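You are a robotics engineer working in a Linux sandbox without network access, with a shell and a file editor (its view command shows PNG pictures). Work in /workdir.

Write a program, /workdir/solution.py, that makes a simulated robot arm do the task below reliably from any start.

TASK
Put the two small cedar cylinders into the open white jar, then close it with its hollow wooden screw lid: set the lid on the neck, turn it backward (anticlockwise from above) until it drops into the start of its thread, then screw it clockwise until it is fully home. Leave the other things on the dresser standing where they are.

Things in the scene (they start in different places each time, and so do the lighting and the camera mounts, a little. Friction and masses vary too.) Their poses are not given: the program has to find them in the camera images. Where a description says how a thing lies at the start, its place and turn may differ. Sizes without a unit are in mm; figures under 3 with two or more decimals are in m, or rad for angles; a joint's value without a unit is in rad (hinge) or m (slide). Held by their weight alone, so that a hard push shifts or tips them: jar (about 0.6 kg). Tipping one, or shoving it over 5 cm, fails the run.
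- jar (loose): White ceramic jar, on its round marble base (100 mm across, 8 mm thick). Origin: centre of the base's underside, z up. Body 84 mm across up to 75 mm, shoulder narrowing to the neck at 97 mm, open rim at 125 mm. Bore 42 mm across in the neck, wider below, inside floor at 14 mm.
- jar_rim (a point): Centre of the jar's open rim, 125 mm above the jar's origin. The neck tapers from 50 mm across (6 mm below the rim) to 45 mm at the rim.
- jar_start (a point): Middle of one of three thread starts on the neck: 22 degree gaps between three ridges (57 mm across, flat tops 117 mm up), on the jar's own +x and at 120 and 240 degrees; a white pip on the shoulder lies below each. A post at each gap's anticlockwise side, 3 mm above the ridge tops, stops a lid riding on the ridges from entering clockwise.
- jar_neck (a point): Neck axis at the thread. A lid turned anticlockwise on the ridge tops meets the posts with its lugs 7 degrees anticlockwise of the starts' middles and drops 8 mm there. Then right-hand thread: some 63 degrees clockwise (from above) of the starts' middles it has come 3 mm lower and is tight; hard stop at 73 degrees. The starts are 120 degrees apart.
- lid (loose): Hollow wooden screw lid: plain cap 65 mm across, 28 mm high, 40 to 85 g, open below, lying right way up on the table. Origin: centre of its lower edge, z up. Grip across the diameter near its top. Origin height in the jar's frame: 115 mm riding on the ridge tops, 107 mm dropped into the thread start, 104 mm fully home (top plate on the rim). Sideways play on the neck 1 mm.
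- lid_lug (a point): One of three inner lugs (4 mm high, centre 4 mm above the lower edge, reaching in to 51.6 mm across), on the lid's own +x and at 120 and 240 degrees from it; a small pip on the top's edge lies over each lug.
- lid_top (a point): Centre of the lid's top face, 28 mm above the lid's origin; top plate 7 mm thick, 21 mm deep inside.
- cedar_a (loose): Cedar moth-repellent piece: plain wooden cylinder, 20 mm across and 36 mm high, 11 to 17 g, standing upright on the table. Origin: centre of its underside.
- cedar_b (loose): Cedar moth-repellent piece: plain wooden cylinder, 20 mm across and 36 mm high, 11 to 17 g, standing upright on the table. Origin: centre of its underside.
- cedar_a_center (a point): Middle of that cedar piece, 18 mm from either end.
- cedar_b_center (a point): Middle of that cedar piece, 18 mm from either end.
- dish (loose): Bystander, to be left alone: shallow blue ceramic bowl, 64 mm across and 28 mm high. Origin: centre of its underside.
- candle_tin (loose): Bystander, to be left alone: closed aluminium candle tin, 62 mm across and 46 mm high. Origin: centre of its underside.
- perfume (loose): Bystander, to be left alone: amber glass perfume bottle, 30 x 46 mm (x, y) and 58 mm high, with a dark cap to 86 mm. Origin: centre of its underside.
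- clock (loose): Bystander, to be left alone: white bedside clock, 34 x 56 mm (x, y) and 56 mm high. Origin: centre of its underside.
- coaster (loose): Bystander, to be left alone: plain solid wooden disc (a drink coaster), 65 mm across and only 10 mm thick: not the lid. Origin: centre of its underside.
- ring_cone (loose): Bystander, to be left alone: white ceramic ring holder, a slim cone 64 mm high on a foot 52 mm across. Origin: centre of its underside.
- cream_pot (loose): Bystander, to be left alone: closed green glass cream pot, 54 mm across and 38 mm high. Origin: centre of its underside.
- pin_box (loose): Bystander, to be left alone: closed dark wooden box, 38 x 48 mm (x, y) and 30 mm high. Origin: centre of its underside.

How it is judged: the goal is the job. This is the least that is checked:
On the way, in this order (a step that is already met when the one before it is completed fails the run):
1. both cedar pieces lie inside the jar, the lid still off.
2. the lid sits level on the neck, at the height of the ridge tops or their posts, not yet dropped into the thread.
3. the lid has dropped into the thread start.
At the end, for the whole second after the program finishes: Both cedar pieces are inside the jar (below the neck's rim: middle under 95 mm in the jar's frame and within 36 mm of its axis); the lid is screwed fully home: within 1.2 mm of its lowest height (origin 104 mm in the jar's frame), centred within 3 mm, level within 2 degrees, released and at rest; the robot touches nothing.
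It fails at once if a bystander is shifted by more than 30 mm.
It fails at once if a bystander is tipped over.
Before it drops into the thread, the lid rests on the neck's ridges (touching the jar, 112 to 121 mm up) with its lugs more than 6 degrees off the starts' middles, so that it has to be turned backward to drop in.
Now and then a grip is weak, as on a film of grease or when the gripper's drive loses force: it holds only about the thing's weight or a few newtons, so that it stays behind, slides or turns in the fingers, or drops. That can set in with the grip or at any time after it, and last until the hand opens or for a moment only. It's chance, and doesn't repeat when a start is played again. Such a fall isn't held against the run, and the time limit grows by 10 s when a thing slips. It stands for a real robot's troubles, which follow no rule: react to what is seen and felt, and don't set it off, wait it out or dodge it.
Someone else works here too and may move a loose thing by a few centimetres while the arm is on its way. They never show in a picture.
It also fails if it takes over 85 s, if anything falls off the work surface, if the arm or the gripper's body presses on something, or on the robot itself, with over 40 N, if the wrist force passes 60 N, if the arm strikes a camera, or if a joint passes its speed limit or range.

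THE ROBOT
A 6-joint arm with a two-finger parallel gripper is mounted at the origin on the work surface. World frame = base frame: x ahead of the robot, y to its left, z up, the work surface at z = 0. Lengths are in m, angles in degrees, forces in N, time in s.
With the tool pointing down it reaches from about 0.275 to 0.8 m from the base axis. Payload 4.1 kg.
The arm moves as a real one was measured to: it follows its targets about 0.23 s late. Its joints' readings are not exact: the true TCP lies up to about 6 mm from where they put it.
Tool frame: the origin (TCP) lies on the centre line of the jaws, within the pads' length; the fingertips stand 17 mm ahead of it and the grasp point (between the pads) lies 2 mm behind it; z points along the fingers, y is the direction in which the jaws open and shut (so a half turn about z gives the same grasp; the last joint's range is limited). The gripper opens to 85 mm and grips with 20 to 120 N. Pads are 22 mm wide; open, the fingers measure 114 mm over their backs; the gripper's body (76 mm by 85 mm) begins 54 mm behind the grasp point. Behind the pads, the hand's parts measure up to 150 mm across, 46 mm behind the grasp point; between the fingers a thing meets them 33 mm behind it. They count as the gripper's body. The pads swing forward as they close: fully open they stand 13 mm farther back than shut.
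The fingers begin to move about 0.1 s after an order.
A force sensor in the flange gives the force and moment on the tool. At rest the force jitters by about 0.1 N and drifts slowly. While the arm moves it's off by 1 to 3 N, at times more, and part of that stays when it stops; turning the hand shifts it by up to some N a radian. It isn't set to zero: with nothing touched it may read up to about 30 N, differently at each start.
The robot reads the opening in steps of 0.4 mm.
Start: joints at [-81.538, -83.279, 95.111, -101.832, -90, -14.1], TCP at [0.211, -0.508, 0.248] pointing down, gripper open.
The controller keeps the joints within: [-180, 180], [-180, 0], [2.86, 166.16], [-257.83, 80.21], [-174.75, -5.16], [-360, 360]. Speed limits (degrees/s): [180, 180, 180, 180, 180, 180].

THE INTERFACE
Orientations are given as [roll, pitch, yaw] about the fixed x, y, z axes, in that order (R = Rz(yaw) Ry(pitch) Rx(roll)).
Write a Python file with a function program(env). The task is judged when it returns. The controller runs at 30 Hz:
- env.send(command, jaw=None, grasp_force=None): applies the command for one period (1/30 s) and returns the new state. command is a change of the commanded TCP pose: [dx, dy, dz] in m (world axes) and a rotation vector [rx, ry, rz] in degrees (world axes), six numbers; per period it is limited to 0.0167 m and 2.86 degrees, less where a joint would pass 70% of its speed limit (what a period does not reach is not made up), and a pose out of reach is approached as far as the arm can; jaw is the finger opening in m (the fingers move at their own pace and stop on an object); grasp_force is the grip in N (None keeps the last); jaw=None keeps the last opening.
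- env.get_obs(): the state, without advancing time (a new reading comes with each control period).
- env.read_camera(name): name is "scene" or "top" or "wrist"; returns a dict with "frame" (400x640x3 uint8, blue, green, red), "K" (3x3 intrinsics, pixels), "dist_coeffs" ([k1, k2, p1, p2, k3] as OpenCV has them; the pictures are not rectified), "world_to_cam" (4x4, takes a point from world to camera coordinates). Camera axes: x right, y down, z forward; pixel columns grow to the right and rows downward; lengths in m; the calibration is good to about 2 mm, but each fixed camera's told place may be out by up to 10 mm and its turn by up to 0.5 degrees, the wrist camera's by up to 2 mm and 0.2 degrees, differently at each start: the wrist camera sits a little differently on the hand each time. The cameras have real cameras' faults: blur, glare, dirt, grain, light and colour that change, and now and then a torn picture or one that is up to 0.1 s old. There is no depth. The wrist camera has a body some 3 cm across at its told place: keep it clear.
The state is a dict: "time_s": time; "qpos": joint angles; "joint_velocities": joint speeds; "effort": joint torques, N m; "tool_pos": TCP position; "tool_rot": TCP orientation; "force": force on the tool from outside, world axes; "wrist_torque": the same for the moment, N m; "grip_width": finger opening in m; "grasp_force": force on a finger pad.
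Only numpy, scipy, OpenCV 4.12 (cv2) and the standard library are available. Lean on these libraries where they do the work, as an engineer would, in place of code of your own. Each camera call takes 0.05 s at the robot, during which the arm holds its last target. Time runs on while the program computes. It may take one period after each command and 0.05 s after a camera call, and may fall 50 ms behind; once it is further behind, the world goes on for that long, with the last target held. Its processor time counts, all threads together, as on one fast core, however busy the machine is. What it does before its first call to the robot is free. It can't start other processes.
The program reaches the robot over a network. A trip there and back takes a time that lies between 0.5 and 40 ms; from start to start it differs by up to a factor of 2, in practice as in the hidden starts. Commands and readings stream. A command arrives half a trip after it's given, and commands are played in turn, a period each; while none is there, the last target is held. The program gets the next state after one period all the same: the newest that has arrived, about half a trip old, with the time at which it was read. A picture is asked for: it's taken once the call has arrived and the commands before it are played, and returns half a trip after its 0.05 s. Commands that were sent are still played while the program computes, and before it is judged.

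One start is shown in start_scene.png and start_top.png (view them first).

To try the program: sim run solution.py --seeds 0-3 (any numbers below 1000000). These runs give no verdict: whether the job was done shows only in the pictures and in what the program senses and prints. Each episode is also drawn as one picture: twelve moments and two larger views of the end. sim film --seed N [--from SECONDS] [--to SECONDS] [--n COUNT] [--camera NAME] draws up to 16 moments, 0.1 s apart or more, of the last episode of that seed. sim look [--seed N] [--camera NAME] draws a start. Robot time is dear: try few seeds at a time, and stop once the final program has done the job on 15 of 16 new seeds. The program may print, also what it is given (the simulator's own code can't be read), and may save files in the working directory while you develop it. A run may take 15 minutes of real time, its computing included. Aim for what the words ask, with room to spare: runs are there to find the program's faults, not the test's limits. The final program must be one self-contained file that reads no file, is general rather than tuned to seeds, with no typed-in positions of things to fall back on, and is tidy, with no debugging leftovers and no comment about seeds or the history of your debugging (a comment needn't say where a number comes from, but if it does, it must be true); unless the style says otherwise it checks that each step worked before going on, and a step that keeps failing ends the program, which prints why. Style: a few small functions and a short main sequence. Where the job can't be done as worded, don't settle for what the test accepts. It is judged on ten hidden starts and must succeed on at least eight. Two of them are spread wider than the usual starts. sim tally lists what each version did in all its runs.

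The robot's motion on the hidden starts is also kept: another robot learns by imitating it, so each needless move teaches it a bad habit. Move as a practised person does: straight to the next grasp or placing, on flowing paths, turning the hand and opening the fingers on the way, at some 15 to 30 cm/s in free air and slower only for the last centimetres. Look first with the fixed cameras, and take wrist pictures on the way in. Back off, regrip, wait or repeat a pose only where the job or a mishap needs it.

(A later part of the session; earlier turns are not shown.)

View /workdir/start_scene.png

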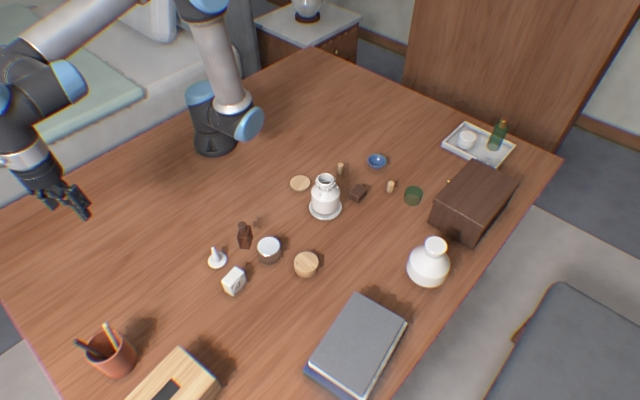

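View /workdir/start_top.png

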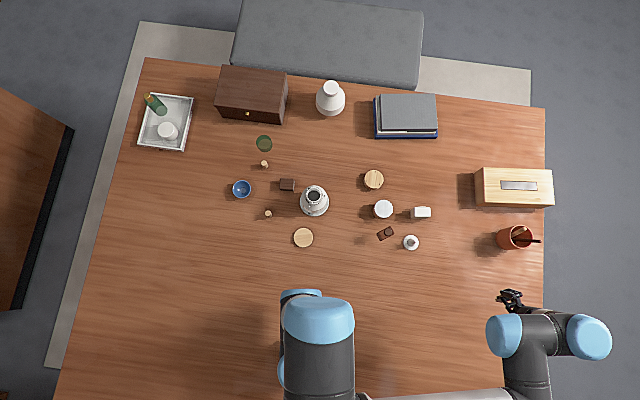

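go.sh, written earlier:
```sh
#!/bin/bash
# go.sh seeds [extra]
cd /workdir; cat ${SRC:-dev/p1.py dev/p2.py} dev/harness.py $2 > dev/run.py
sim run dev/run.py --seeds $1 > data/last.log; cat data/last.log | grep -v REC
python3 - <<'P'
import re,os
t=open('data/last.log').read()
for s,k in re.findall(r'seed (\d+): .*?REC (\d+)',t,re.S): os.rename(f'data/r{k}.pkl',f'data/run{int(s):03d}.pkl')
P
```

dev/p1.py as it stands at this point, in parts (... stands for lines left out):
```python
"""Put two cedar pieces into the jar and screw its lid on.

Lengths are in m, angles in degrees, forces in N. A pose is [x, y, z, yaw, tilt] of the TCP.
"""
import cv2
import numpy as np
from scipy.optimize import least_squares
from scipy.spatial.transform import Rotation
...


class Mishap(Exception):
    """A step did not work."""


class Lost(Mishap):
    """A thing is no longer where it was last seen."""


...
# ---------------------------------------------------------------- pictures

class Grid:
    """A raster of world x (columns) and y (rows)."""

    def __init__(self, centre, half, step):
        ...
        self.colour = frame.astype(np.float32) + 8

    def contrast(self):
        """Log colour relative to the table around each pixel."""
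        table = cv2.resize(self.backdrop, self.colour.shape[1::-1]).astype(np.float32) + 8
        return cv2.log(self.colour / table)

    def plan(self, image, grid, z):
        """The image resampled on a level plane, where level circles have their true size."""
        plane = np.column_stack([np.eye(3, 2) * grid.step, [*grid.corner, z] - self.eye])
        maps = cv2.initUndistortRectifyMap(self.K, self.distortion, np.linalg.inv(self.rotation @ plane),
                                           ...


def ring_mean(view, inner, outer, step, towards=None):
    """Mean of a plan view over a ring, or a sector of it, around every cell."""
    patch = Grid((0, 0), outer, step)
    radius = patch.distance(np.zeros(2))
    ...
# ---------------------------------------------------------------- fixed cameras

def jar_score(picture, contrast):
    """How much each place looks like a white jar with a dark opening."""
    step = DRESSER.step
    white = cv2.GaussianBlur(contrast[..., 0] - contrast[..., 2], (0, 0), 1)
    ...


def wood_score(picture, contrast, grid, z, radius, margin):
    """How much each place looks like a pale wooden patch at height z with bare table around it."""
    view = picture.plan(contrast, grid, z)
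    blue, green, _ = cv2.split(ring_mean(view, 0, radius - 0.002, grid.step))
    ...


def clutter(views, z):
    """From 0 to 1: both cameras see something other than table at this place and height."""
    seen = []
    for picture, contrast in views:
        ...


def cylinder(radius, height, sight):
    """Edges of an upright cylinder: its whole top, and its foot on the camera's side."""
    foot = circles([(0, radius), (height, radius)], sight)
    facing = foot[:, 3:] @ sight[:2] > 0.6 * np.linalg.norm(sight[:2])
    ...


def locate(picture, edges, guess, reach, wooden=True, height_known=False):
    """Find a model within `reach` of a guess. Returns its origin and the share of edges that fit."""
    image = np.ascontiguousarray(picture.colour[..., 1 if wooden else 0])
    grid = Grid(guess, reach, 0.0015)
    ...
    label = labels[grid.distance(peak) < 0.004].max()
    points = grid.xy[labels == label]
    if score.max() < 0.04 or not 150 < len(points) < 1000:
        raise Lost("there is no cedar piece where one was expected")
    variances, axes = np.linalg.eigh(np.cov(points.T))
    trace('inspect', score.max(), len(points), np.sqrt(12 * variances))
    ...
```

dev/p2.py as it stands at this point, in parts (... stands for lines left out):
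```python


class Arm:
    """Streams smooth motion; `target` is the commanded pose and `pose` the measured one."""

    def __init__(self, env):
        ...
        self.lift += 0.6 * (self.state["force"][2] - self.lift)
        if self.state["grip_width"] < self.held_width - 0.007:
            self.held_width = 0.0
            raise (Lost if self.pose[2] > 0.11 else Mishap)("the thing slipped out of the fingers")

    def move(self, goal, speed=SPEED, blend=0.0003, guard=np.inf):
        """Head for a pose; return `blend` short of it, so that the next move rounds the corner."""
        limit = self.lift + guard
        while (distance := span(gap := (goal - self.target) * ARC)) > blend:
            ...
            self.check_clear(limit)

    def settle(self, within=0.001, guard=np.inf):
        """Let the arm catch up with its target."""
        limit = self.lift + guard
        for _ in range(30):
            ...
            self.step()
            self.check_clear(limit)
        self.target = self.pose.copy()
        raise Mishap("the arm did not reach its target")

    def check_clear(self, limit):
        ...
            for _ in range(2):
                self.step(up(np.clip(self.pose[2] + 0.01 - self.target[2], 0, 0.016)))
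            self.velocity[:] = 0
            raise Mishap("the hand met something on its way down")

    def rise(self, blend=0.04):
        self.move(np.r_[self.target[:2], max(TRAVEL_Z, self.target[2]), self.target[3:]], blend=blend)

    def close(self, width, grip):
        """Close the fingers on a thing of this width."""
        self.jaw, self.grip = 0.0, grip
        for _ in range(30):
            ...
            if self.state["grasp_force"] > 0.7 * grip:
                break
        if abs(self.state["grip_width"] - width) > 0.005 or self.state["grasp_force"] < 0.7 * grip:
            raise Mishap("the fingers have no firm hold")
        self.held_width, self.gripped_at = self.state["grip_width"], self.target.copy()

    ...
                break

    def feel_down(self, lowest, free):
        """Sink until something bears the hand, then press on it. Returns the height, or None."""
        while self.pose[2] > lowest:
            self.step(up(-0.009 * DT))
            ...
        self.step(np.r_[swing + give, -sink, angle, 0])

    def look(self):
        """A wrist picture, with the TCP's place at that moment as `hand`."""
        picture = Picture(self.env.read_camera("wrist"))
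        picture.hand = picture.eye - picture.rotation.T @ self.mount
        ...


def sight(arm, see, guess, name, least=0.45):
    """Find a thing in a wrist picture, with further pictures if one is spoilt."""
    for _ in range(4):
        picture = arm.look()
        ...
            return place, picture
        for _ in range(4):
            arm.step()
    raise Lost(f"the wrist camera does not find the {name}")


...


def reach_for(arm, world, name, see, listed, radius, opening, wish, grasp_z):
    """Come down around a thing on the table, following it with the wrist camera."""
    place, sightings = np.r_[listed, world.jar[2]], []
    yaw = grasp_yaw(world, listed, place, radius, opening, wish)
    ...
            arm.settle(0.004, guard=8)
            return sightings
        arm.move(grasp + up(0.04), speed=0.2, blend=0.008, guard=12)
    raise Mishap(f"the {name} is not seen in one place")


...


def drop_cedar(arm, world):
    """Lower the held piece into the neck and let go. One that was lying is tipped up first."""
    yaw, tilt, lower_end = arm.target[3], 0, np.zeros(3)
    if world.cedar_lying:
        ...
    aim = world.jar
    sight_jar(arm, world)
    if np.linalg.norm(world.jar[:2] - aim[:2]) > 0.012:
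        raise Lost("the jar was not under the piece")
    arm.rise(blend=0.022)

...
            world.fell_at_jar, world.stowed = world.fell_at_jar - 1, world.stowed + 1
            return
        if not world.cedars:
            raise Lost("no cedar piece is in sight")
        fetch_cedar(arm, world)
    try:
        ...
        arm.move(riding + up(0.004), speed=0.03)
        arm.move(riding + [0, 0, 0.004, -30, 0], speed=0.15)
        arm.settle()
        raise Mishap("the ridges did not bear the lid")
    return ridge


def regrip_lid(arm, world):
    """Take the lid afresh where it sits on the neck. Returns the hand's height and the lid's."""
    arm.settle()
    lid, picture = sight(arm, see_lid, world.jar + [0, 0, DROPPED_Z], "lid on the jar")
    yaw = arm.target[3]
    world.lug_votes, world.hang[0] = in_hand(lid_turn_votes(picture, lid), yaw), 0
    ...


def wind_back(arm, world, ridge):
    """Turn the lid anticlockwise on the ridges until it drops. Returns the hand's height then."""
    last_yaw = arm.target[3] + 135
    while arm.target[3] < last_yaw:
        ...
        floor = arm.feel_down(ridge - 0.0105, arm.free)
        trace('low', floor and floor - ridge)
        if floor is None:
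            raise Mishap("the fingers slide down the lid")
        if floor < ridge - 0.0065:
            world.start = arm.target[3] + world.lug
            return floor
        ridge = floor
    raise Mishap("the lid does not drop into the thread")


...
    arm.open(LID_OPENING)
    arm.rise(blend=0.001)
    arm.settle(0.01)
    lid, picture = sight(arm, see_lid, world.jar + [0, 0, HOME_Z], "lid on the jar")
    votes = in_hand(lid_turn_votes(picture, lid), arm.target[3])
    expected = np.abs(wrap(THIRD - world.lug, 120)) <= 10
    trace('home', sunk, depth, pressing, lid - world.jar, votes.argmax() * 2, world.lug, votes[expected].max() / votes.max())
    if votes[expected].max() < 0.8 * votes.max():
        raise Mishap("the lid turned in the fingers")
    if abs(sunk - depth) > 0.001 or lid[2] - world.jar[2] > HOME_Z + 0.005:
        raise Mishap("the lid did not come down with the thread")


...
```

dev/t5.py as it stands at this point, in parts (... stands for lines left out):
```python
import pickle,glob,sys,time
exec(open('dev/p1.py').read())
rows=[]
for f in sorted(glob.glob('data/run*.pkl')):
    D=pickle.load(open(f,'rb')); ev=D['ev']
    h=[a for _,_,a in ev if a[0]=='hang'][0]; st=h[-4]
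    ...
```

```bash
cd /workdir; cat > dev/sol.py <<'E'
"""Put two cedar pieces into the jar and screw its lid on.

The fixed cameras find the things, the wrist camera measures them on the way in, and the thread is
worked by feel. Lengths are in m, angles in degrees and forces in N. A pose is [x, y, z, yaw, tilt]
of the TCP; the wrist camera sits on the side that the yaw points to.
"""
import cv2
import numpy as np
from scipy.optimize import least_squares
from scipy.spatial.transform import Rotation

cv2.setNumThreads(1)

# The things
CEDAR_R, CEDAR_H = 0.010, 0.036
LID_R, LID_H, COASTER_H = 0.0325, 0.028, 0.010
RIM_Z = 0.125
JAR_OUTSIDE = [(0.008, 0.050), (0.075, 0.042), (0.117, 0.0285)]  # circles as (height, radius)
JAR_BORE = [(0.097, 0.021), (RIM_Z, 0.021)]
RIDING_Z, DROPPED_Z, HOME_Z = 0.115, 0.107, 0.104  # heights of the lid's lower edge

# The thread; turns count from the middle of a thread start
SET_DOWN_TURN = -35.0  # lugs well on the ridges
TIGHT_TURN, SCREW_TURN = 63.0, 70.0
PITCH = (DROPPED_Z - HOME_Z) / TIGHT_TURN
THIRD = np.arange(0.0, 120.0, 2.0)  # the headings that three lugs or starts can tell apart

# The arm
DT = 1 / 30
SPEED, ACCELERATION = 0.28, 1.1
ARC = np.array([1, 1, 1, 0.004, 0.004])  # the path length that a unit of each pose entry counts for
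TRAVEL_Z, HOVER_Z = 0.18, 0.165
CAMERA_AHEAD = 0.065
PRESS = 0.0007  # a target this far below a contact presses with some 7 N
CEDAR_OPENING, CEDAR_GRIP, CEDAR_GRASP_Z = 0.045, 25, 0.036
LID_OPENING, LID_GRIP, LID_GRASP_Z = 0.085, 45, 0.024
LYING_OFFSET, LYING_TILT = 0.005, -60  # a fallen piece is gripped off its middle and tipped up
ATTEMPTS = 6


class Mishap(Exception):
    """A step did not work."""


class Lost(Mishap):
    """A thing is no longer where it was last seen."""


def unit(angle):
    angle = np.radians(angle)
    return np.stack([np.cos(angle), np.sin(angle)], axis=-1)


def heading(vector):
    return np.degrees(np.arctan2(vector[1], vector[0]))


def wrap(angle, period=360):
    return (angle + period / 2) % period - period / 2


def turned(xy, angle):
    c, s = unit(angle)
    return np.asarray(xy) @ np.array([[c, s], [-s, c]])


def apart(a, b):
    """Horizontal distance."""
    return np.linalg.norm(a[..., :2] - b[:2], axis=-1)


def up(height):
    return np.array([0, 0, height, 0, 0])


# ---------------------------------------------------------------- pictures

class Grid:
    """A raster of world x (columns) and y (rows)."""

    def __init__(self, centre, half, step):
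        cells = np.round(np.broadcast_to(half, 2) / step).astype(int)
        self.step, self.size = step, tuple(int(n) for n in 2 * cells + 1)
        self.corner = np.asarray(centre[:2]) - cells * step
        self.xy = self.corner + step * np.dstack(np.meshgrid(*map(np.arange, self.size)))

    def peak(self, score):
        return self.xy[np.unravel_index(np.argmax(score), score.shape)].copy()

    def read(self, values, xy):
        cells = ((xy - self.corner) / self.step).astype(np.float32)
        return cv2.remap(values, cells, None, cv2.INTER_LINEAR, borderMode=cv2.BORDER_REPLICATE)


DRESSER = Grid((0.50, 0.0), (0.255, 0.45), 0.003)


class Picture:
    """A calibrated picture, taken from `eye`."""

    def __init__(self, shot):
        self.K, self.distortion = shot["K"], shot["dist_coeffs"]
        self.rotation = shot["world_to_cam"][:3, :3]
        self.eye = -self.rotation.T @ shot["world_to_cam"][:3, 3]
        frame = cv2.GaussianBlur(shot["frame"], (0, 0), 0.7)
        small = cv2.resize(frame, None, fx=0.25, fy=0.25, interpolation=cv2.INTER_AREA)
        self.colour = frame.astype(np.float32) + 8
        self.table = cv2.medianBlur(small, 19).astype(np.float32) + 8

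    def contrast(self):
        """Log colour relative to the table around each pixel."""
        return cv2.log(self.colour / cv2.resize(self.table, self.colour.shape[1::-1]))

    def plan(self, image, grid, z):
        """The image resampled on a level plane, where level circles have their true size."""
        plane = np.column_stack([np.eye(3, 2) * grid.step, [*grid.corner, z] - self.eye])
        maps = cv2.initUndistortRectifyMap(self.K, self.distortion, np.linalg.inv(self.rotation @ plane),
                                           np.eye(3), grid.size, cv2.CV_32FC1)
        return cv2.remap(image, *maps, cv2.INTER_LINEAR, borderMode=cv2.BORDER_REPLICATE)

    def sample(self, points):
        """The colours at a two-dimensional array of world points."""
        seen = (points - self.eye).reshape(-1, 3) @ self.rotation.T
        pixels = cv2.projectPoints(seen, np.zeros(3), np.zeros(3), self.K, self.distortion)[0]
        pixels = pixels.reshape(*points.shape[:2], 2).astype(np.float32)
        return cv2.remap(self.colour, pixels, None, cv2.INTER_LINEAR, borderMode=cv2.BORDER_REPLICATE)


def ring_mean(view, inner, outer, step, towards=None):
    """Mean of a plan view over a ring, or a sector of it, around every cell."""
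    offsets = Grid((0, 0), outer, step).xy
    radius = np.linalg.norm(offsets, axis=2)
    kernel = (radius >= inner) & (radius <= outer)
    if towards is not None:
        kernel &= offsets @ unit(towards) > 0.8 * radius
    return cv2.filter2D(view, -1, (kernel / kernel.sum()).astype(np.float32))


def wood_score(picture, contrast, grid, z, radius, margin):
    """How much each place looks like a pale wooden patch at height z with bare table around it."""
    view = picture.plan(contrast, grid, z)
    blue, green, _ = cv2.split(ring_mean(view, 0, radius - 0.002, grid.step))
    sectors = [ring_mean(view[..., 1], radius + margin, radius + margin + 0.008, grid.step, angle)
               for angle in range(0, 360, 60)]
    around = np.sort(sectors, axis=0)[3:].mean(axis=0)
    return np.minimum(green - around, green + 0.1) - 2 * np.maximum(0, blue - green - 0.08)


# ---------------------------------------------------------------- fixed cameras

def slack(score, cells):
    return cv2.dilate(score, np.ones((2 * cells + 1,) * 2))


def best_places(score, count, spacing, least):
    places = []
    while len(places) < count and score.max() > least:
        places.append(DRESSER.peak(score))
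        score = score * (apart(DRESSER.xy, places[-1]) > spacing)
    return places


def jar_score(picture, contrast):
    """How much each place looks like a white jar with a dark opening."""
    step = DRESSER.step
    white = cv2.GaussianBlur(contrast[..., 0] - contrast[..., 2], (0, 0), 1)
    white = np.clip(white / np.percentile(picture.plan(white, DRESSER, 0.05), 98.5), 0, 0.7)
    view = picture.plan(contrast[..., 1], DRESSER, RIM_Z)
    score = ring_mean(view, 0.020, 0.028, step) - ring_mean(view, 0, 0.016, step)
    for z, r in JAR_OUTSIDE:
        view = picture.plan(white, DRESSER, z)
        score += ring_mean(view, r - 0.012, r - 0.002, step) - ring_mean(view, r + 0.002, r + 0.012, step) / 2
    return score


def find_jar(views):
    """The jar's place. Both cameras' told places are shifted so that they agree on it."""
    top, scene = (jar_score(*view) for view in views)
    near = apart(DRESSER.xy, DRESSER.peak(top + slack(scene, 7))) < 0.04
    sightings = [DRESSER.peak(score * near) for score in (top, scene)]
    jar = np.mean(sightings, axis=0)
    for (picture, _), sighting in zip(views, sightings):
        picture.eye[:2] += jar - sighting
    return jar


def wood_in_both(views, z, radius, cells, margin=0.003):
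    top, scene = (np.maximum(wood_score(*view, DRESSER, z, radius, margin), 0) for view in views)
    scene = slack(scene, cells)
    return top + scene + np.minimum(top, scene)


def find_lid(views, ruled_out):
    """Of the two wooden discs, the one on which the cameras agree at the lid's height."""
    as_lid, as_coaster = (wood_in_both(views, z, LID_R, 1) for z in (LID_H, COASTER_H))
    discs = best_places(np.maximum(as_lid, as_coaster), 2, 0.05, 0)
    if ruled_out is not None:
        discs = [disc for disc in discs if apart(disc, ruled_out) > 0.02]
    areas = [apart(DRESSER.xy, disc) < 0.012 for disc in discs]
    return DRESSER.peak(as_lid * max(areas, key=lambda area: as_lid[area].max() - as_coaster[area].max()))


def find_cedars(views, world):
    """Places that look like a cedar piece, the best first."""
    score = wood_in_both(views, CEDAR_H, CEDAR_R, 2)
    if world.disturbed:
        score = np.maximum(score, wood_in_both(views, 1.5 * CEDAR_R, CEDAR_R, 2, margin=0.010))
    free = (apart(DRESSER.xy, world.jar) > 0.05) & (apart(DRESSER.xy, world.lid) > LID_R)
    return best_places(score * free, 4, 0.03, 0.25)


def clutter(views, z):
    """From 0 to 1: both cameras see something other than table at this place and height."""
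    seen = []
    for picture, contrast in views:
        blue, green, red = cv2.split(cv2.GaussianBlur(picture.plan(contrast, DRESSER, z), (0, 0), 1))
        seen.append(np.maximum.reduce([green / 0.3, -red / 0.45, (green - red) / 0.2, (blue - red) / 0.3]))
    return np.clip(2 * np.minimum(*seen) - 1, 0, 1)


class World:
    """What is known about the scene and about the state of the job."""

    def __init__(self):
        self.jar = np.zeros(3)                      # its z is the table's height as the arm reads it
        self.lid, self.not_lid, self.cedars, self.clutter = None, None, [], {}
        self.start_votes = np.zeros(len(THIRD))     # evidence for the heading of a thread start
        self.lug_votes = np.zeros(len(THIRD))       # the same for a lug, from the hand's yaw
        self.start = 0.0                            # the heading of the start that the lid is to enter
        self.hang = np.array([0, 0, -LID_GRASP_Z])  # the held lid's origin from the TCP, at yaw 0
        self.stowed = self.fell_at_jar = 0
        self.disturbed = self.cedar_lying = self.lid_on = False

    def survey(self, env):
        pictures = [Picture(env.read_camera(name)) for name in ("top", "scene")]
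        views = [(picture, picture.contrast()) for picture in pictures]
        self.jar[:2] = find_jar(views)
        self.lid = find_lid(views, self.not_lid)
        self.cedars = find_cedars(views, self)
        self.clutter = {z: clutter(views, z) for z in (0.025, 0.05, 0.075)}

    def lug(self):
        return THIRD[self.lug_votes.argmax()]

    def leading_yaw(self, near):
        """The yaw at which the camera leads the way from the lid to the jar."""
        return np.clip(near + wrap(heading(self.jar[:2] - self.lid) - near), -200, 200)

    def grasp_yaw(self, listed, place, radius, opening, wish):
        """The yaw nearest to `wish` at which the hand stays clear of a thing's neighbours."""
        yaws = np.arange(-200.0, 201.0, 5.0)
        others = apart(DRESSER.xy, listed) > radius + 0.008
        cost = np.abs(yaws - wish) / 600
        parts = [(0.025, 0.012, opening / 2 + 0.015), (0.05, 0.018, opening / 2 + 0.022),
                 (0.075, 0.02, opening / 4 + 0.054), (0.075, 0.04, 0.043)]  # height and half sizes
        for z, x, y in parts:
            part = np.dstack(np.meshgrid(np.linspace(-x, x, 5), np.linspace(-y, y, 15))).reshape(-1, 2)
            points = place[:2] + np.array([turned(part, yaw) for yaw in yaws])
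            crowding = cv2.GaussianBlur(self.clutter[z] * others, (0, 0), 0.008 / DRESSER.step)
            cost += DRESSER.read(crowding, points).max(axis=1)
            cost += np.maximum(0, 0.06 - apart(points, self.jar).min(axis=1)) / 0.02
        return yaws[np.argmin(cost)]


# ---------------------------------------------------------------- wrist camera

def outline(circles, eye, hole=False):
    """Edge points [x, y, z, nx, ny] that bound a stack of level circles as seen from `eye`.

    The normals point from bright to dark: outwards for a solid, inwards for a hole.
    """
    normals, edges = unit(np.arange(0, 360, 9.0)), []
    for z, radius in circles:
        points = np.column_stack([radius * normals, np.full(len(normals), z)])
        ray, visible = points - eye, np.ones(len(points), bool)
        for other_z, other_radius in circles:
            if other_z != z:
                crossing = points[:, :2] + ray[:, :2] * (other_z - z) / ray[:, 2:]
                visible &= (np.linalg.norm(crossing, axis=1) < other_radius) == hole
        edges.append(np.column_stack([points, -normals if hole else normals])[visible])
    return np.vstack(edges)


def cylinder(radius, height, eye):
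    """Edges of an upright cylinder: its whole top, and its foot on the camera's side."""
    edges = outline([(0, radius), (height, radius)], eye)
    foot = (edges[:, 2] == 0) & (edges[:, 3:] @ unit(heading(eye)) > 0.6)
    return np.vstack([outline([(height, radius)], eye), edges[foot]])


def edge_votes(picture, image, edges, origin, grid):
    """The share of a model's edges that the image supports, for every place of it on a grid."""
    border = int(np.abs(edges[:, :2]).max() / grid.step) + 2
    wider = Grid(origin, (grid.size[0] // 2 + border) * grid.step, grid.step)
    votes = np.zeros(grid.size, np.float32)
    for z in np.unique(edges[:, 2]):
        view = cv2.GaussianBlur(cv2.log(picture.plan(image, wider, origin[2] + z)), (0, 0), 0.7)
        fall_y, fall_x = np.gradient(view / np.float32(-0.06))
        for x, y, _, nx, ny in edges[edges[:, 2] == z].tolist():
            column, row = border + round(x / grid.step), border + round(y / grid.step)
            window = np.s_[row:row + grid.size[1], column:column + grid.size[0]]
            across = nx * fall_x[window] + ny * fall_y[window]
            along = ny * fall_x[window] - nx * fall_y[window]
            votes += np.clip(across - np.abs(along), 0, 1)
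    return votes / len(edges)


def fit_edges(picture, edges, origin, height_known):
    """Move a model onto the picture's edges. Returns its origin and the share of edges that fit."""
    normals = np.column_stack([edges[:, 3:], np.zeros(len(edges))])
    restraint = np.diag([0.01, 0.01, 10 if height_known else 0.02])
    for reach in (0.0035, 0.0025, 0.002):
        steps, points = np.linspace(-reach, reach, 21), origin + edges[:, :3]
        profile = picture.sample(points[:, None] + steps[:, None] * normals[:, None])
        change = np.linalg.norm(np.gradient(cv2.GaussianBlur(profile, (7, 1), 1.5), steps, axis=1), axis=2)
        best = change.argmax(axis=1)
        clear = (change.max(axis=1) > 25 * profile.mean(axis=(1, 2))) & (best > 1) & (best < len(steps) - 2)
        ray = points - picture.eye
        effect = np.column_stack([edges[:, 3:], -np.sum(normals * ray, axis=1) / ray[:, 2]])
        effect, found_mm = np.vstack([effect[clear], restraint]), 1000 * np.r_[steps[best][clear], 0, 0, 0]
        fit = least_squares(lambda shift: effect @ shift - found_mm, np.zeros(3), lambda _: effect,
                            loss="cauchy", f_scale=0.4, xtol=1e-2)
        origin = origin + fit.x / 1000
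    return origin, np.sum(np.abs(fit.fun[:-3]) < 0.8) / len(edges)


def locate(picture, model, guess, reach, wooden=True, height_known=False):
    """Find a model within `reach` of a guess. Returns its origin and the share of edges that fit."""
    grid, edges = Grid(guess, reach, 0.0015), model(picture.eye - guess)
    image = cv2.extractChannel(picture.colour, 1 if wooden else 0)
    votes = edge_votes(picture, image, edges, guess, grid) - 2 * apart(grid.xy, guess)
    if wooden:
        top, table = picture.plan(picture.colour, grid, guess[2] + edges[0, 2]), picture.table[:60]
        blueness = np.log(top[..., 0] / top[..., 1] / np.median(table[..., 0] / table[..., 1]))
        votes -= 4 * np.maximum(0, cv2.blur(blueness, (7, 7)) - 0.15)
    rough = np.r_[grid.peak(votes), guess[2]]
    return fit_edges(picture, model(picture.eye - rough), rough, height_known)


def see_jar(picture, guess):
    def model(eye):
        return np.vstack([outline(JAR_OUTSIDE, eye), outline(JAR_BORE, eye, hole=True)])
    return locate(picture, model, guess, 0.06, wooden=False)


def see_lid(picture, guess, reach=0.06):
    return locate(picture, lambda eye: cylinder(LID_R, LID_H, eye), guess, reach)


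def see_cedar(picture, guess):
    return locate(picture, lambda eye: cylinder(CEDAR_R, CEDAR_H, eye), guess, 0.06, height_known=True)


def inspect_cedar(picture, guess):
    """A piece seen from straight above: its place, and its heading if it lies on its side."""
    grid, contrast = Grid(guess, 0.08, 0.001), picture.contrast()
    score = wood_score(picture, contrast, grid, 0.02, 0.008, 0.013) - 2 * apart(grid.xy, guess)
    distance = apart(grid.xy, grid.peak(score))
    blue, green, _ = cv2.split(picture.plan(contrast, grid, 0.02))
    wood = (green > 0.4 * np.median(green[distance < 0.006])) & (blue - green < 0.2) & (distance < 0.032)
    _, labels = cv2.connectedComponents(cv2.morphologyEx(np.uint8(wood), cv2.MORPH_OPEN, np.ones((5, 5))))
    points = grid.xy[labels == labels[distance < 0.004].max()]
    trace('inspect', score.max(), len(points), points.mean(axis=0), np.sqrt(12 * np.linalg.eigvalsh(np.cov(points.T))))
    if score.max() < 0.04 or not 150 < len(points) < 1100:
        raise Mishap("there is no cedar piece where one was expected")
    variances, axes = np.linalg.eigh(np.cov(points.T))
    return points.mean(axis=0), heading(axes[:, 1]) if variances[1] > 2 * variances[0] else None


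def marks(picture, centre, radius, z, width):
    """How much darker, and how much brighter, a level ring is at every 2 degrees than to both sides."""
    xy = np.linspace(radius - 0.002, radius + 0.002, 5)[:, None, None] * unit(np.arange(0, 360, 2.0))
    band = np.log(picture.sample(centre + np.dstack([xy, np.full(xy.shape[:2], z)])).mean(axis=2))
    sides = np.array([np.roll(band, shift, axis=1) - band for shift in (width // 2, -width // 2)])
    sizes = np.maximum([sides.min(axis=0), -sides.max(axis=0)], 0).mean(axis=1)
    return np.mean([np.roll(sizes, shift, axis=1) for shift in range(-2, 3)], axis=0)


def threefold(sizes):
    return np.sqrt(sizes).reshape(3, -1).sum(axis=0)


def lid_turn_votes(picture, lid, yaw):
    """Evidence from the pips for each heading of a lug, counted from the hand's yaw."""
    return np.roll(threefold(marks(picture, lid, 0.0275, LID_H, 8).sum(axis=0)), -round(yaw / 2))


def jar_turn_votes(picture, jar):
    """Evidence for each heading of a thread start: its pip, and from straight above its dark gap."""
    pips = marks(picture, jar, 0.034, 0.095, 8).sum(axis=0)
    if apart(picture.eye, jar) < 0.025:
        return 2 * (threefold(pips) + threefold(marks(picture, jar, 0.027, 0.117, 16)[0]))
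    facing = np.abs(wrap(np.arange(0, 360, 2.0) - heading(picture.eye - jar))) < 60
    return threefold(pips * facing)


# ---------------------------------------------------------------- motion

def orientation(pose):
    return Rotation.from_euler("xyz", [180, pose[4], pose[3]], degrees=True)


def span(change):
    return max(np.linalg.norm(change[:3]), np.linalg.norm(change[3:]))


class Arm:
    """Streams smooth motion; `target` is the commanded pose and `pose` the measured one."""

    def __init__(self, env):
        self.env, self.state = env, env.get_obs()
        self.pose = np.r_[self.state["tool_pos"], self.state["tool_rot"][2], 0.0]
        self.target, self.velocity = self.pose.copy(), np.zeros(5)
        self.home, self.gripped_at = self.pose.copy(), None
        self.jaw, self.grip, self.held_width = None, None, 0.0
        self.tcp_in_camera = (env.read_camera("wrist")["world_to_cam"] @ [*self.pose[:3], 1])[:3]
        self.lift = self.state["force"][2]  # the upward force, smoothed
        self.tare()

    def tare(self):
        self.free_lift, self.free_moment = self.lift, self.state["wrist_torque"]

    def load(self):
        return self.lift - self.free_lift

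    def look(self):
        """A wrist picture, with the TCP's place at that moment as `hand`."""
        picture = Picture(self.env.read_camera("wrist"))
        picture.hand = picture.eye + picture.rotation.T @ self.tcp_in_camera
        return picture

    def step(self, change=np.zeros(5)):
        turn = orientation(self.target + change) * orientation(self.target).inv()
        self.state = self.env.send([*change[:3], *turn.as_rotvec(degrees=True)], self.jaw, self.grip)
        self.target, self.velocity = self.target + change, change * ARC / DT
        _, tilt, yaw = self.state["tool_rot"]
        self.pose = np.r_[self.state["tool_pos"], self.target[3] + wrap(yaw - self.target[3]), tilt]
        self.lift += 0.6 * (self.state["force"][2] - self.lift)
        if self.state["grip_width"] < self.held_width - 0.007:
            self.held_width = 0.0
            raise (Lost if self.pose[2] > 0.11 else Mishap)("the thing slipped out of the fingers")

    def move(self, goal, speed=SPEED, blend=0.0003, guard=np.inf):
        """Head for a pose; return `blend` short of it, so that the next move rounds the corner."""
        limit = self.lift + guard
        while (distance := span(gap := (goal - self.target) * ARC)) > blend:
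            wanted = gap / distance * min(speed, np.sqrt(1.3 * ACCELERATION * distance), distance / (1.5 * DT))
            radius = np.linalg.norm(self.target[:2])
            too_near_base = max(0, min(0.34, np.linalg.norm(goal[:2])) - radius)
            wanted[:2] += 8 * too_near_base * self.target[:2] / radius
            push = wanted - self.velocity
            push *= ACCELERATION * DT / max(span(push), ACCELERATION * DT)
            self.step((self.velocity + push) * DT / ARC)
            self.check_clear(limit)

    def settle(self, within=0.001, guard=np.inf):
        """Let the arm catch up with its target."""
        limit = self.lift + guard
        for _ in range(30):
            if span((self.target - self.pose) * ARC) < within:
                return
            self.step()
            self.check_clear(limit)
        self.target = self.pose.copy()
        raise Mishap("the arm did not reach its target")

    def check_clear(self, limit):
        if self.lift > limit:
            for _ in range(2):
                self.step(up(np.clip(self.pose[2] + 0.01 - self.target[2], 0, 0.016)))
            self.velocity[:] = 0
            raise Mishap("the hand met something on its way down")

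    def rise(self, blend=0.04):
        """Go up to the travelling height and, if the hand is tilted, stand it upright there."""
        top = np.r_[self.target[:2], max(TRAVEL_Z, self.target[2]), self.target[3:]]
        self.move(top, blend=blend)
        if abs(top[4]) > 1:
            self.move(np.r_[top[:4], 0], blend=0.005)

    def close(self, width, grip):
        """Close the fingers on a thing of this width."""
        self.jaw, self.grip = 0.0, grip
        for _ in range(25):
            self.step()
            if self.state["grasp_force"] > 0.7 * grip and abs(self.state["grip_width"] - width) < 0.005:
                self.held_width, self.gripped_at = self.state["grip_width"], self.target.copy()
                return
        raise Mishap("the fingers have no firm hold")

    def open(self, jaw):
        """Open the fingers; return once they have let go."""
        released = min(self.state["grip_width"] + 0.008, jaw - 0.002)
        self.jaw, self.held_width = jaw, 0.0
        for _ in range(20):
            if self.state["grip_width"] > released:
                return
            self.step()

    def feel_down(self, lowest):
        """Sink until something bears the hand, then press on it. Returns the height, or None."""
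        while self.pose[2] > lowest:
            self.step(up(-0.009 * DT))
            if self.load() > 3.5:
                self.step(up(self.pose[2] - PRESS - self.target[2]))
                return self.pose[2]
        self.step(up(self.pose[2] - self.target[2]))
        return None

    def twist(self, angle, sink, ahead):
        """One period of turning about an axis `ahead` of the TCP, giving way to sideways loads.

        These are read from the moments, which drift less than the forces as the hand turns.
        """
        moment = self.state["wrist_torque"] - self.free_moment
        sideways = np.array([-moment[1], moment[0]])
        give = 0.00005 * (sideways - np.clip(sideways, -0.3, 0.3))
        swing = ahead * (unit(self.target[3]) - unit(self.target[3] + angle))
        self.step(np.r_[swing + give, -sink, angle, 0])


# ---------------------------------------------------------------- looking on the way

def sight(arm, see, guess, name, least=0.45):
    """Find a thing in a wrist picture, with further pictures if one is spoilt."""
    for _ in range(4):
        picture = arm.look()
        place, quality = see(picture, guess)
        trace(name, place, quality, 1000 * (place - guess).round(4))
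        if quality >= least:
            return place, picture
        for _ in range(4):
            arm.step()
    raise Lost(f"the wrist camera does not find the {name}")


def sight_jar(arm, world):
    """Update the jar's place and the evidence for its turn. Returns the picture."""
    jar, picture = sight(arm, see_jar, world.jar, "jar", least=0.33)
    if apart(jar, world.jar) > 0.012:
        world.start_votes[:] = 0
    world.jar = jar
    world.start_votes += jar_turn_votes(picture, jar)
    return picture


def reach_for(arm, world, name, see, listed, radius, opening, grasp_z, wish):
    """Come down around a thing on the table, following it with the wrist camera."""
    table = world.jar[2]
    place, sightings = np.r_[listed, table], []
    yaw = world.grasp_yaw(listed, place, radius, opening, wish)
    arm.jaw = opening
    arm.move(np.r_[listed, HOVER_Z, yaw, 0], blend=0.012)
    for _ in range(5):
        seen, picture = sight(arm, see, place, name)
        shift, place = apart(seen, place), np.r_[seen[:2], np.clip(seen[2], table - 0.004, table + 0.002)]
        sightings.append((seen, picture))
        if shift > 0.02:
            yaw, sightings = world.grasp_yaw(listed, place, radius, opening, yaw), sightings[-1:]
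            arm.move(np.r_[place[:2], max(arm.target[2], 0.14), yaw, 0], blend=0.01)
        grasp = np.r_[place, yaw, 0] + up(grasp_z)
        if len(sightings) > 1 and shift < 0.008:
            if max(seen[2] for seen, _ in sightings) < table - 0.012:
                raise Lost(f"the thing is too flat to be the {name}")
            arm.move(grasp, speed=0.09, guard=8)
            arm.settle(0.004, guard=8)
            return sightings
        arm.move(grasp + up(0.04), speed=0.2, blend=0.008, guard=12)
    raise Mishap(f"the {name} is not seen in one place")


# ---------------------------------------------------------------- the cedar pieces

def reach_for_lying(arm, world, place, axis):
    """Come down around a fallen piece, the fingertips just clear of the table."""
    yaw = arm.target[3] + wrap(axis - arm.target[3], 180)
    on_table = np.r_[place + LYING_OFFSET * unit(yaw), world.jar[2] + 0.016, yaw, 0]
    arm.move(np.r_[on_table[:2], HOVER_Z, yaw, 0], blend=0.01)
    arm.move(on_table + up(0.06), speed=0.2, blend=0.008, guard=12)
    arm.move(on_table + up(0.008), speed=0.05, guard=6)
    arm.settle(0.003, guard=6)
    arm.tare()
    arm.feel_down(on_table[2] - 0.006)
    arm.move(arm.target + up(0.003), speed=0.03)


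def fetch_cedar(arm, world):
    """Pick up the nearest piece, which after a mishap may lie on its side."""
    likely = np.array(world.cedars[:2 - world.stowed])
    place, yaw, axis = world.cedars.pop(apart(likely, arm.target).argmin()), arm.target[3], None
    if world.disturbed:
        arm.jaw = CEDAR_OPENING
        arm.move(np.r_[place - CAMERA_AHEAD * unit(yaw), HOVER_Z, yaw, 0])
        arm.settle(0.003)
        place, axis = inspect_cedar(arm.look(), place)
    world.cedars.insert(0, place)
    world.cedar_lying = axis is not None
    if world.cedar_lying:
        reach_for_lying(arm, world, place, axis)
    else:
        reach_for(arm, world, "cedar piece", see_cedar, place, CEDAR_R, CEDAR_OPENING, CEDAR_GRASP_Z,
                  wish=(yaw + world.leading_yaw(yaw)) / 2)
    world.cedars[:2] = sorted(world.cedars[:2], key=lambda listed: apart(listed, arm.target))
    world.cedars[0] = arm.target[:2].copy()
    arm.close(2 * CEDAR_R, CEDAR_GRIP)
    arm.rise()


def drop_cedar(arm, world):
    """Lower the held piece into the neck and let go. One that was lying is tipped up first."""
    yaw, tilt, lower_half = arm.target[3], 0, np.zeros(3)
    if world.cedar_lying:
        yaw += wrap(heading(world.jar) + 90 - yaw, 180)
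        tilt, lower_half = LYING_TILT, np.array([-2 * LYING_OFFSET, 0, 0.009])
    arm.move(np.r_[world.jar[:2], TRAVEL_Z, yaw, 0], blend=0.002)
    arm.settle(0.02)
    sight_jar(arm, world)
    aim = world.jar
    release = np.r_[aim, yaw, tilt] + up(RIM_Z + 0.022)
    release[:2] -= orientation(release).apply(lower_half)[:2]
    arm.move(release + up(0.022), blend=0.005)
    arm.move(release, speed=0.07, guard=6)
    arm.settle(0.002, guard=6)
    arm.open(CEDAR_OPENING)
    if world.cedar_lying:
        arm.rise(blend=0.01)
    sight_jar(arm, world)
    if apart(world.jar, aim) > 0.012:
        raise Lost("the jar was not under the piece")
    arm.rise(blend=0.022)


def stow_cedar(arm, world):
    if not world.cedars and not world.fell_at_jar:
        raise Lost("no cedar piece is in sight")
    if not world.cedars:
        print("The piece that fell at the jar's mouth is not on the table: taking it to be inside.")
        world.fell_at_jar -= 1
    else:
        if not arm.held_width:
            fetch_cedar(arm, world)
        try:
            drop_cedar(arm, world)
        except Lost:
            world.fell_at_jar += int(not arm.held_width and apart(arm.pose, world.jar) < 0.07)
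            raise
        world.cedars.pop(0)
    world.stowed += 1


# ---------------------------------------------------------------- the lid

def fetch_lid(arm, world):
    world.not_lid = world.lid
    sightings = reach_for(arm, world, "lid", see_lid, world.lid, LID_R, LID_OPENING, LID_GRASP_Z,
                          wish=world.leading_yaw(arm.target[3]))
    world.lid, world.not_lid = arm.target[:2].copy(), None
    world.lug_votes = sum(lid_turn_votes(picture, lid, arm.target[3]) for lid, picture in sightings)
    arm.close(2 * LID_R, LID_GRIP)
    arm.rise()


def turn_to_ridges(world, yaw):
    """The turn from this yaw of the hand that puts the lugs where they are to be set down."""
    return wrap(THIRD[world.start_votes.argmax()] + SET_DOWN_TURN - world.lug() - yaw, 120)


def line_up_lid(arm, world):
    """Carry the lid over, measuring it and the neck in one picture. Returns the pose on the ridges."""
    yaw = (arm.target[3] + world.leading_yaw(arm.target[3])) / 2
    yaw += turn_to_ridges(world, yaw)
    for _ in range(3):
        arm.move(np.r_[world.jar[:2] - CAMERA_AHEAD * unit(yaw), world.jar[2] + 0.174, yaw, 0])
        arm.settle(0.004)
        picture = sight_jar(arm, world)
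        lid, quality = see_lid(picture, picture.hand - [0, 0, LID_GRASP_Z], 0.012)
        trace('try', quality, apart(picture.eye, world.jar))
        if apart(picture.eye, world.jar) < 0.02 and quality > 0.45:
            break
    else:
        raise Mishap("the lid and the neck are not seen clearly together")
    world.hang = np.r_[turned((lid - picture.hand)[:2], -yaw), lid[2] - picture.hand[2]]
    world.lug_votes += lid_turn_votes(picture, lid, yaw)
    turn = turn_to_ridges(world, yaw)
    world.start = yaw + turn + world.lug() - SET_DOWN_TURN
    trace('hang', world.hang, quality, THIRD[world.start_votes.argmax()], world.lug(), lid_turn_votes(picture, lid, yaw).argmax() * 2, turn)
    yaw += turn - np.clip(turn, -4, 15)
    return np.r_[world.jar[:2] - turned(world.hang[:2], yaw), world.jar[2] + RIDING_Z - world.hang[2], yaw, 0]


def set_lid_down(arm, world):
    """Rest the lid's lugs on the ridges. Returns the hand's height there."""
    riding = line_up_lid(arm, world)
    try:
        arm.move(riding + up(0.02), speed=0.15, blend=0.003)
        arm.move(riding + up(0.008), speed=0.028, blend=0.001, guard=7)
        arm.tare()
        arm.move(riding + up(0.003), speed=0.015, guard=8)
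    except Lost as slip:
        world.lid_on = apart(arm.pose, world.jar) < 0.012
        raise Mishap(slip) if world.lid_on else slip
    world.lid_on = True
    ridge = arm.feel_down(riding[2] - 0.003)
    trace('ridge', ridge and ridge - riding[2], arm.load())
    if ridge is not None:
        return ridge
    if arm.load() > 1:
        raise Mishap("the fingers slide down the lid")
    arm.move(riding + up(0.004), speed=0.03)
    arm.move(riding + [0, 0, 0.004, SET_DOWN_TURN, 0])
    arm.settle()
    raise Mishap("the ridges did not bear the lid")


def regrip_lid(arm, world):
    """Take the lid afresh where it sits on the neck. Returns the hand's height and the lid's."""
    arm.settle()
    lid, picture = sight(arm, see_lid, world.jar + [0, 0, DROPPED_Z], "lid on the jar", least=0.35)
    yaw = arm.target[3]
    world.lug_votes, world.hang[0] = lid_turn_votes(picture, lid, yaw), 0
    grasp = np.r_[lid[:2] - turned(world.hang[:2], yaw), lid[2] + LID_GRASP_Z, yaw, 0]
    arm.move(grasp, speed=0.06, guard=8)
    arm.settle(0.002)
    arm.tare()
    arm.close(2 * LID_R, LID_GRIP)
    height = arm.feel_down(arm.pose[2] - 0.003)
    trace('regrip', lid - world.jar, world.lug(), height and height - grasp[2])
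    if height is None:
        raise Mishap("the fingers slide down the lid")
    return height, lid[2] - world.jar[2]


def wind_back(arm, world, ridge):
    """Turn the lid anticlockwise on the ridges until it drops. Returns the hand's height then."""
    last_yaw, lowest = arm.target[3] + 135, ridge - 0.013
    while arm.target[3] < last_yaw:
        while arm.pose[2] > ridge - 0.00035 and arm.target[3] < last_yaw:
            arm.twist(1.0, 0, world.hang[0])
        floor = arm.feel_down(max(ridge - 0.0105, lowest))
        trace('gap', arm.target[3] + world.lug() - world.start, floor and floor - ridge)
        if floor is None:
            raise Mishap("the fingers slide down the lid")
        if floor < ridge - 0.0065:
            world.start = arm.target[3] + world.lug()
            return floor
        ridge = floor
    raise Mishap("the lid does not drop into the thread")


def screw_home(arm, world, height):
    """Follow the thread clockwise until it is tight. Returns whether the lid sank as it should."""
    done = wrap(world.start - arm.target[3] - world.lug() - 40, 120) + 40
    turn, depth = max(SCREW_TURN - done, 10), PITCH * max(TIGHT_TURN - 3 - done, 0)
    periods = int(turn / 1.5) + 4
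    progress = np.interp(np.arange(periods + 1), [0, 3, periods - 3, periods], [0, 2, turn - 2, turn])
    for angle in np.diff(progress):
        with_thread = PITCH * angle if arm.target[2] > height - depth - PRESS else 0
        to_keep_pressing = 0.1 * max(0, PRESS - (arm.pose[2] - arm.target[2]))
        arm.twist(-angle, with_thread + to_keep_pressing, world.hang[0])
    arm.settle(0.004)
    trace('screwed', done, height - arm.pose[2], depth, arm.load())
    return abs(height - arm.pose[2] - depth) < 0.001


def check_closed(arm, world):
    """From above, the lid must sit low on the neck with its pips where the hand has turned them."""
    lid, picture = sight(arm, see_lid, world.jar + [0, 0, HOME_Z], "lid on the jar", least=0.35)
    votes = lid_turn_votes(picture, lid, arm.target[3])
    trace('home', lid - world.jar, votes.argmax() * 2, world.lug(), votes[np.abs(wrap(THIRD - world.lug(), 120)) <= 8].max() / votes.max())
    if votes[np.abs(wrap(THIRD - world.lug(), 120)) <= 8].max() < 0.8 * votes.max():
        raise Mishap("the lid turned in the fingers")
    if lid[2] - world.jar[2] > HOME_Z + 0.005:
        raise Mishap("the lid sits too high")


def close_jar(arm, world):
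    if world.lid_on:
        height, lid_z = regrip_lid(arm, world)
    else:
        if not arm.held_width:
            fetch_lid(arm, world)
        height, lid_z = set_lid_down(arm, world), RIDING_Z
    if lid_z > (RIDING_Z + DROPPED_Z) / 2:
        height = wind_back(arm, world, height)
    if not screw_home(arm, world, height):
        raise Mishap("the lid did not come down with the thread")
    arm.open(LID_OPENING)
    arm.rise(blend=0.001)
    arm.settle(0.01)
    check_closed(arm, world)


# ---------------------------------------------------------------- the job

def put_back(arm):
    """Return the held thing to where it was picked up."""
    arm.move(np.r_[arm.gripped_at[:2], TRAVEL_Z, arm.gripped_at[3:]], blend=0.005)
    arm.move(arm.gripped_at + up(0.035), speed=0.15, guard=8)
    arm.move(arm.gripped_at + up(0.012), speed=0.03, guard=8)
    arm.tare()
    arm.feel_down(arm.gripped_at[2])


def recover(arm, world, lost, repeated):
    """Get ready for another try: let go of a doubtful hold, get clear, and search for what is lost."""
    opening = LID_OPENING if world.stowed == 2 else CEDAR_OPENING
    if arm.held_width and not world.lid_on:
        arm.rise(blend=0.005)
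        if not lost and not repeated:
            return
        try:
            put_back(arm)
        except Mishap as mishap:
            print(f"While putting it back, {mishap}.")
    arm.open(opening)
    if world.lid_on and not lost:
        return
    world.disturbed, world.lid_on = True, False
    arm.rise(blend=0.02)
    if lost:
        arm.move(np.r_[arm.home[:3], arm.target[3], 0], blend=0.01)
        world.survey(arm.env)


def persist(step, arm, world):
    """Try a step until it works; the last mishap is passed on if it never does."""
    for attempt in range(ATTEMPTS):
        try:
            if attempt:
                recover(arm, world, lost=isinstance(last, Lost), repeated=attempt > 1)
            return step(arm, world)
        except Mishap as mishap:
            print(f"{step.__name__} at {arm.state['time_s']:.1f} s: {mishap}.")
            last = mishap
    raise last


def program(env):
    world = World()
    world.survey(env)
    arm = Arm(env)
    try:
        for step in (stow_cedar, stow_cedar, close_jar):
            persist(step, arm, world)
        print("Done: both cedar pieces are in the jar and the lid is screwed home.")
    except Mishap as mishap:
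        print(f"Stopped after {ATTEMPTS} tries: {mishap}.")
E
sed -i 's|${SRC:-dev/p1.py dev/p2.py}|dev/sol.py|' dev/go.sh
cat > dev/t6.py <<'E'
import pickle,glob,sys,time
trace=lambda *a:0
exec(open('dev/sol.py').read())
np.set_printoptions(precision=1,suppress=True,linewidth=200)
for f in sorted(glob.glob('data/run*.pkl')):
    D=pickle.load(open(f,'rb')); o=[]; tot=0
    for i,k,a in D['ev']:
        if a[0]!='jar': continue
        p=Picture(D['pics'][k-1]); j,q=see_jar(p,a[1]); v=jar_turn_votes(p,j); tot=tot+v
        m=THIRD[v.argmax()]; o.append('%3d(%.2f) cum %3d'%(m,v[np.abs(wrap(THIRD-m,120))>16].max()/v.max(),THIRD[tot.argmax()]))
    print(f,' | '.join(o))
E
python3 dev/t6.py; dev/go.sh 8-11
```

```text
data/run000.pkl  68(0.00) cum  68 |  68(0.43) cum  68 |  64(0.28) cum  66
data/run001.pkl  42(0.79) cum  42 |  34(0.44) cum  40 |  42(0.31) cum  42
data/run002.pkl 100(0.26) cum 100 |  98(0.23) cum  98 |  88(0.12) cum  96 |  88(0.15) cum  94 |  94(0.47) cum  94
data/run003.pkl  30(0.33) cum  30 |  28(0.35) cum  30 |  26(0.25) cum  26 |  26(0.25) cum  26 |  30(0.22) cum  30
data/run004.pkl  98(0.31) cum  98 |  98(0.20) cum  98 |  98(0.59) cum  98 |  98(0.38) cum  98 |  90(0.53) cum  92
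data/run005.pkl  48(0.31) cum  48 |  38(0.77) cum  48 |  46(0.63) cum  48 |  46(0.85) cum  46 |  42(0.31) cum  42
data/run006.pkl  80(0.00) cum  80 |  62(0.88) cum  80 |  68(0.36) cum  80 |  68(0.72) cum  80 |  76(0.25) cum  76
data/run007.pkl  18(0.19) cum  18 |  16(0.31) cum  16 |  24(0.46) cum  16 |  24(0.49) cum  18 |  24(0.29) cum  22
seed 8: ran (26.98 s, 0.45 s of it while the program computed)
  peaks (forces smoothed over 0.04 s; joint_speed as a share of its limit): {'wrist_N': 10.72, 'joint_speed': 0.33}; upsets: ['cedar_a was moved 16 mm at 2.6 s']
  printed:
      2.7 cedar piece [ 0.6761 -0.2024 -0.    ] 0.9038 [ 2.1 25.6 -0. ]
      3.5 cedar piece [ 0.6739 -0.2044 -0.    ] 0.8269 [-2.2 -2.   0. ]
      6.5 jar [0.6018 0.0669 0.0041] 0.4767 [-6.2 11.4  4.1]
      7.5 jar [0.6019 0.0673 0.0087] 0.6071 [0.1 0.5 4.6]
      8.6 cedar piece [0.4303 0.209  0.0087] 0.5385 [-6.7 11.  -0. ]
      9.2 cedar piece [0.4289 0.2107 0.0087] 0.75 [-1.4  1.7 -0. ]
     12.0 jar [0.6021 0.0666 0.0044] 0.4643 [ 0.2 -0.8 -4.3]
     13.0 jar [0.6014 0.0671 0.0073] 0.6279 [-0.6  0.5  2.9]
     14.8 lid [ 0.4426 -0.3206  0.0041] 0.8235 [-6.4  6.4 -3.2]
     15.4 lid [ 0.4418 -0.3213  0.0041] 0.8269 [-0.7 -0.7 -0. ]
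     19.0 jar [0.6013 0.0665 0.0048] 0.7 [-0.1 -0.6 -2.5]
     19.0 try 0.8846 0.0026
     19.0 hang [ 0.0005  0.0005 -0.0242] 0.8846 106.0 112.0 114 -6.0
     20.9 ridge 0.0003 7.1998
     22.9 gap -5.0 -0.008
     24.9 screwed 0.0 0.0028 0.0029 9.0415
     25.6 lid on the jar [0.6014 0.0666 0.1087] 0.9216 [ 0.1  0.1 -0.1]
     25.6 home [0.0001 0.0001 0.1039] 112 112.0 1.0
    Done: both cedar pieces are in the jar and the lid is screwed home.
seed 9: ran (34.15 s, 0.49 s of it while the program computed)
  peaks (forces smoothed over 0.04 s; joint_speed as a share of its limit): {'wrist_N': 36.46, 'joint_speed': 0.3}; upsets: ['cedar_a was moved 22 mm at 1.7 s']
  printed:
      1.8 cedar piece [ 0.447  -0.4078  0.    ] 0.7692 [-23.  -20.8   0. ]
      2.8 cedar piece [ 0.4455 -0.4079 -0.    ] 0.8654 [-1.5 -0.1 -0. ]
      6.3 jar [ 0.5875 -0.0077  0.0038] 0.5904 [ 2.  -4.7  3.8]
      7.3 jar [ 0.5866 -0.0079  0.0079] 0.7711 [-0.9 -0.2  4.1]
      8.6 cedar piece [0.5369 0.2326 0.0079] 0.8039 [ 0.9 -1.4 -0. ]
      9.1 cedar piece [0.5366 0.2331 0.0079] 0.7692 [-0.3  0.5 -0. ]
     12.0 jar [ 0.5875 -0.0071  0.0058] 0.5647 [ 0.9  0.7 -2.1]
     13.0 jar [ 0.5874 -0.0072  0.0066] 0.6829 [-0.  -0.1  0.8]
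     14.0 lid [ 0.5503 -0.2068  0.0013] 0.6731 [ 2.3 -5.8 -5.3]
     14.6 lid [ 0.5497 -0.2058  0.0048] 0.8077 [-0.7  1.   2.2]
     17.6 jar [ 0.5866 -0.0076  0.0047] 0.75 [-0.8 -0.4 -1.9]
     17.6 try 0.7308 0.0055
     17.6 hang [ 0.0007 -0.0014 -0.0243] 0.7308 100.0 56.0 54 6.0
     19.5 ridge 0.0005 6.3848
     21.9 gap -2.0 -0.0081
     23.9 screwed 0.0 0.0028 0.0029 9.2081
     24.6 lid on the jar [ 0.6056 -0.0192  0.1007] 0.449 [ 19.  -11.6  -8. ]
     24.6 home [ 0.019  -0.0116  0.096 ] 116 56.0 0.3713
    close_jar at 24.6 s: the lid turned in the fingers.
     24.9 lid on the jar [ 0.6056 -0.0189  0.1035] 0.449 [ 19.  -11.3  -8.2]
    close_jar at 27.1 s: the fingers have no firm hold.
     27.3 lid on the jar [ 0.6001 -0.0171  0.11  ] 0.5769 [13.6 -9.4 -1.7]
     28.1 regrip [ 0.0136 -0.0094  0.1053] 22.0 0.0005
     30.4 screwed -16.0 0.0008 0.0036 36.6149
    close_jar at 30.4 s: the lid did not come down with the thread.
     30.6 lid on the jar [ 0.6013 -0.015   0.1096] 0.4423 [14.7 -7.4 -2.1]
     31.3 regrip [ 0.0147 -0.0074  0.1049] 10.0 0.0003
     32.0 screwed 82.0 0.0 0.0 7.5112
     32.7 lid on the jar [ 0.5953 -0.0246  0.1045] 0.451 [  8.7 -16.9  -4.2]
     32.7 home [ 0.0087 -0.0169  0.0998] 10 10.0 1.0
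    Done: both cedar pieces are in the jar and the lid is screwed home.
seed 10: ran (24.86 s, 0.35 s of it while the program computed)
  peaks (forces smoothed over 0.04 s; joint_speed as a share of its limit): {'wrist_N': 10.89, 'joint_speed': 0.45}
  printed:
      2.5 cedar piece [ 0.4178 -0.2352  0.    ] 0.6346 [-1.2 -7.2  0. ]
      3.1 cedar piece [ 0.4177 -0.2366  0.    ] 0.8462 [-0.1 -1.4 -0. ]
      5.9 jar [ 0.541  -0.0382  0.0039] 0.5244 [-1.  -2.2  3.9]
      6.9 jar [ 0.5411 -0.0385  0.0055] 0.7317 [ 0.1 -0.3  1.6]
      7.8 cedar piece [0.4965 0.1171 0.0055] 0.6923 [-3.5 -2.9 -0. ]
      8.4 cedar piece [0.4968 0.1175 0.0055] 0.75 [ 0.3  0.3 -0. ]
     11.0 jar [ 0.541  -0.0389  0.0049] 0.5714 [-0.1 -0.5 -0.6]
     12.0 jar [ 0.5408 -0.0388  0.0045] 0.7619 [-0.2  0.1 -0.4]
     13.0 lid [ 0.559  -0.1548  0.0016] 0.8077 [-1.  -7.8 -2.9]
     13.7 lid [ 0.5593 -0.1553 -0.0046] 0.8269 [ 0.2 -0.5 -6.2]
     16.5 jar [ 0.5408 -0.0394  0.0026] 0.7125 [-0.  -0.5 -1.9]
     16.5 try 0.9038 0.0023
     16.5 hang [ 0.001   0.0012 -0.0214] 0.9038 114.0 106.0 106 6.0
     18.4 ridge 0.0008 6.6803
     20.8 gap -2.0 -0.0081
     22.7 screwed 0.0 0.0028 0.0029 10.0494
     23.5 lid on the jar [ 0.5412 -0.0389  0.1068] 0.9615 [0.4 0.5 0.3]
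     23.5 home [0.0004 0.0005 0.1043] 108 106.0 1.0
    Done: both cedar pieces are in the jar and the lid is screwed home.
seed 11: ran (26.24 s, 0.38 s of it while the program computed)
  peaks (forces smoothed over 0.04 s; joint_speed as a share of its limit): {'wrist_N': 11.74, 'joint_speed': 0.25}
  printed:
      2.4 cedar piece [ 0.4432 -0.0845 -0.    ] 0.4423 [ 9.2 -6.5 -0. ]
      2.6 cedar piece [ 0.4428 -0.0703 -0.    ] 0.5686 [ 8.8  7.7 -0. ]
      3.2 cedar piece [ 0.4429 -0.0695 -0.    ] 0.7308 [ 0.2  0.8 -0. ]
      5.8 jar [ 0.5845 -0.0389  0.0028] 0.5663 [9.5 6.1 2.8]
      6.8 jar [ 0.5847 -0.0388  0.0031] 0.6588 [0.2 0.1 0.3]
      8.4 cedar piece [0.4065 0.2588 0.0031] 0.7115 [11.5  9.8  0. ]
      9.0 cedar piece [0.406  0.2609 0.0031] 0.8269 [-0.5  2.1  0. ]
     12.2 jar [ 0.5849 -0.0402  0.0051] 0.5301 [ 0.2 -1.4  2. ]
     13.2 jar [ 0.5843 -0.0386  0.0061] 0.6118 [-0.6  1.6  1. ]
     14.4 lid [ 0.4977  0.1982 -0.0007] 0.6078 [ 9.7  9.2 -6.9]
     15.1 lid [0.4979 0.1978 0.0032] 0.8077 [ 0.2 -0.4  1.1]
     18.0 jar [ 0.5853 -0.0382  0.0042] 0.65 [ 1.   0.5 -2. ]
     18.0 try 0.7308 0.0059
     18.0 hang [ 0.0002 -0.0005 -0.0249] 0.7308 70.0 14.0 16 -8.0
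     20.1 ridge -0.0007 5.9861
     22.1 gap -0.9999 -0.0081
     24.1 screwed 0.0 0.0028 0.0029 8.1821
     24.9 lid on the jar [ 0.5698 -0.0536  0.1033] 0.5 [-15.5 -15.4  -4.8]
     24.9 home [-0.0155 -0.0154  0.0992] 22 14.0 1.0
    Done: both cedar pieces are in the jar and the lid is screwed home.
seed 8 drawn, picture: /workdir/pics/film_39_8.png
seed 9 drawn, picture: /workdir/pics/film_39_9.png
seed 10 drawn, picture: /workdir/pics/film_39_10.png
seed 11 drawn, picture: /workdir/pics/film_39_11.png
4 run
```

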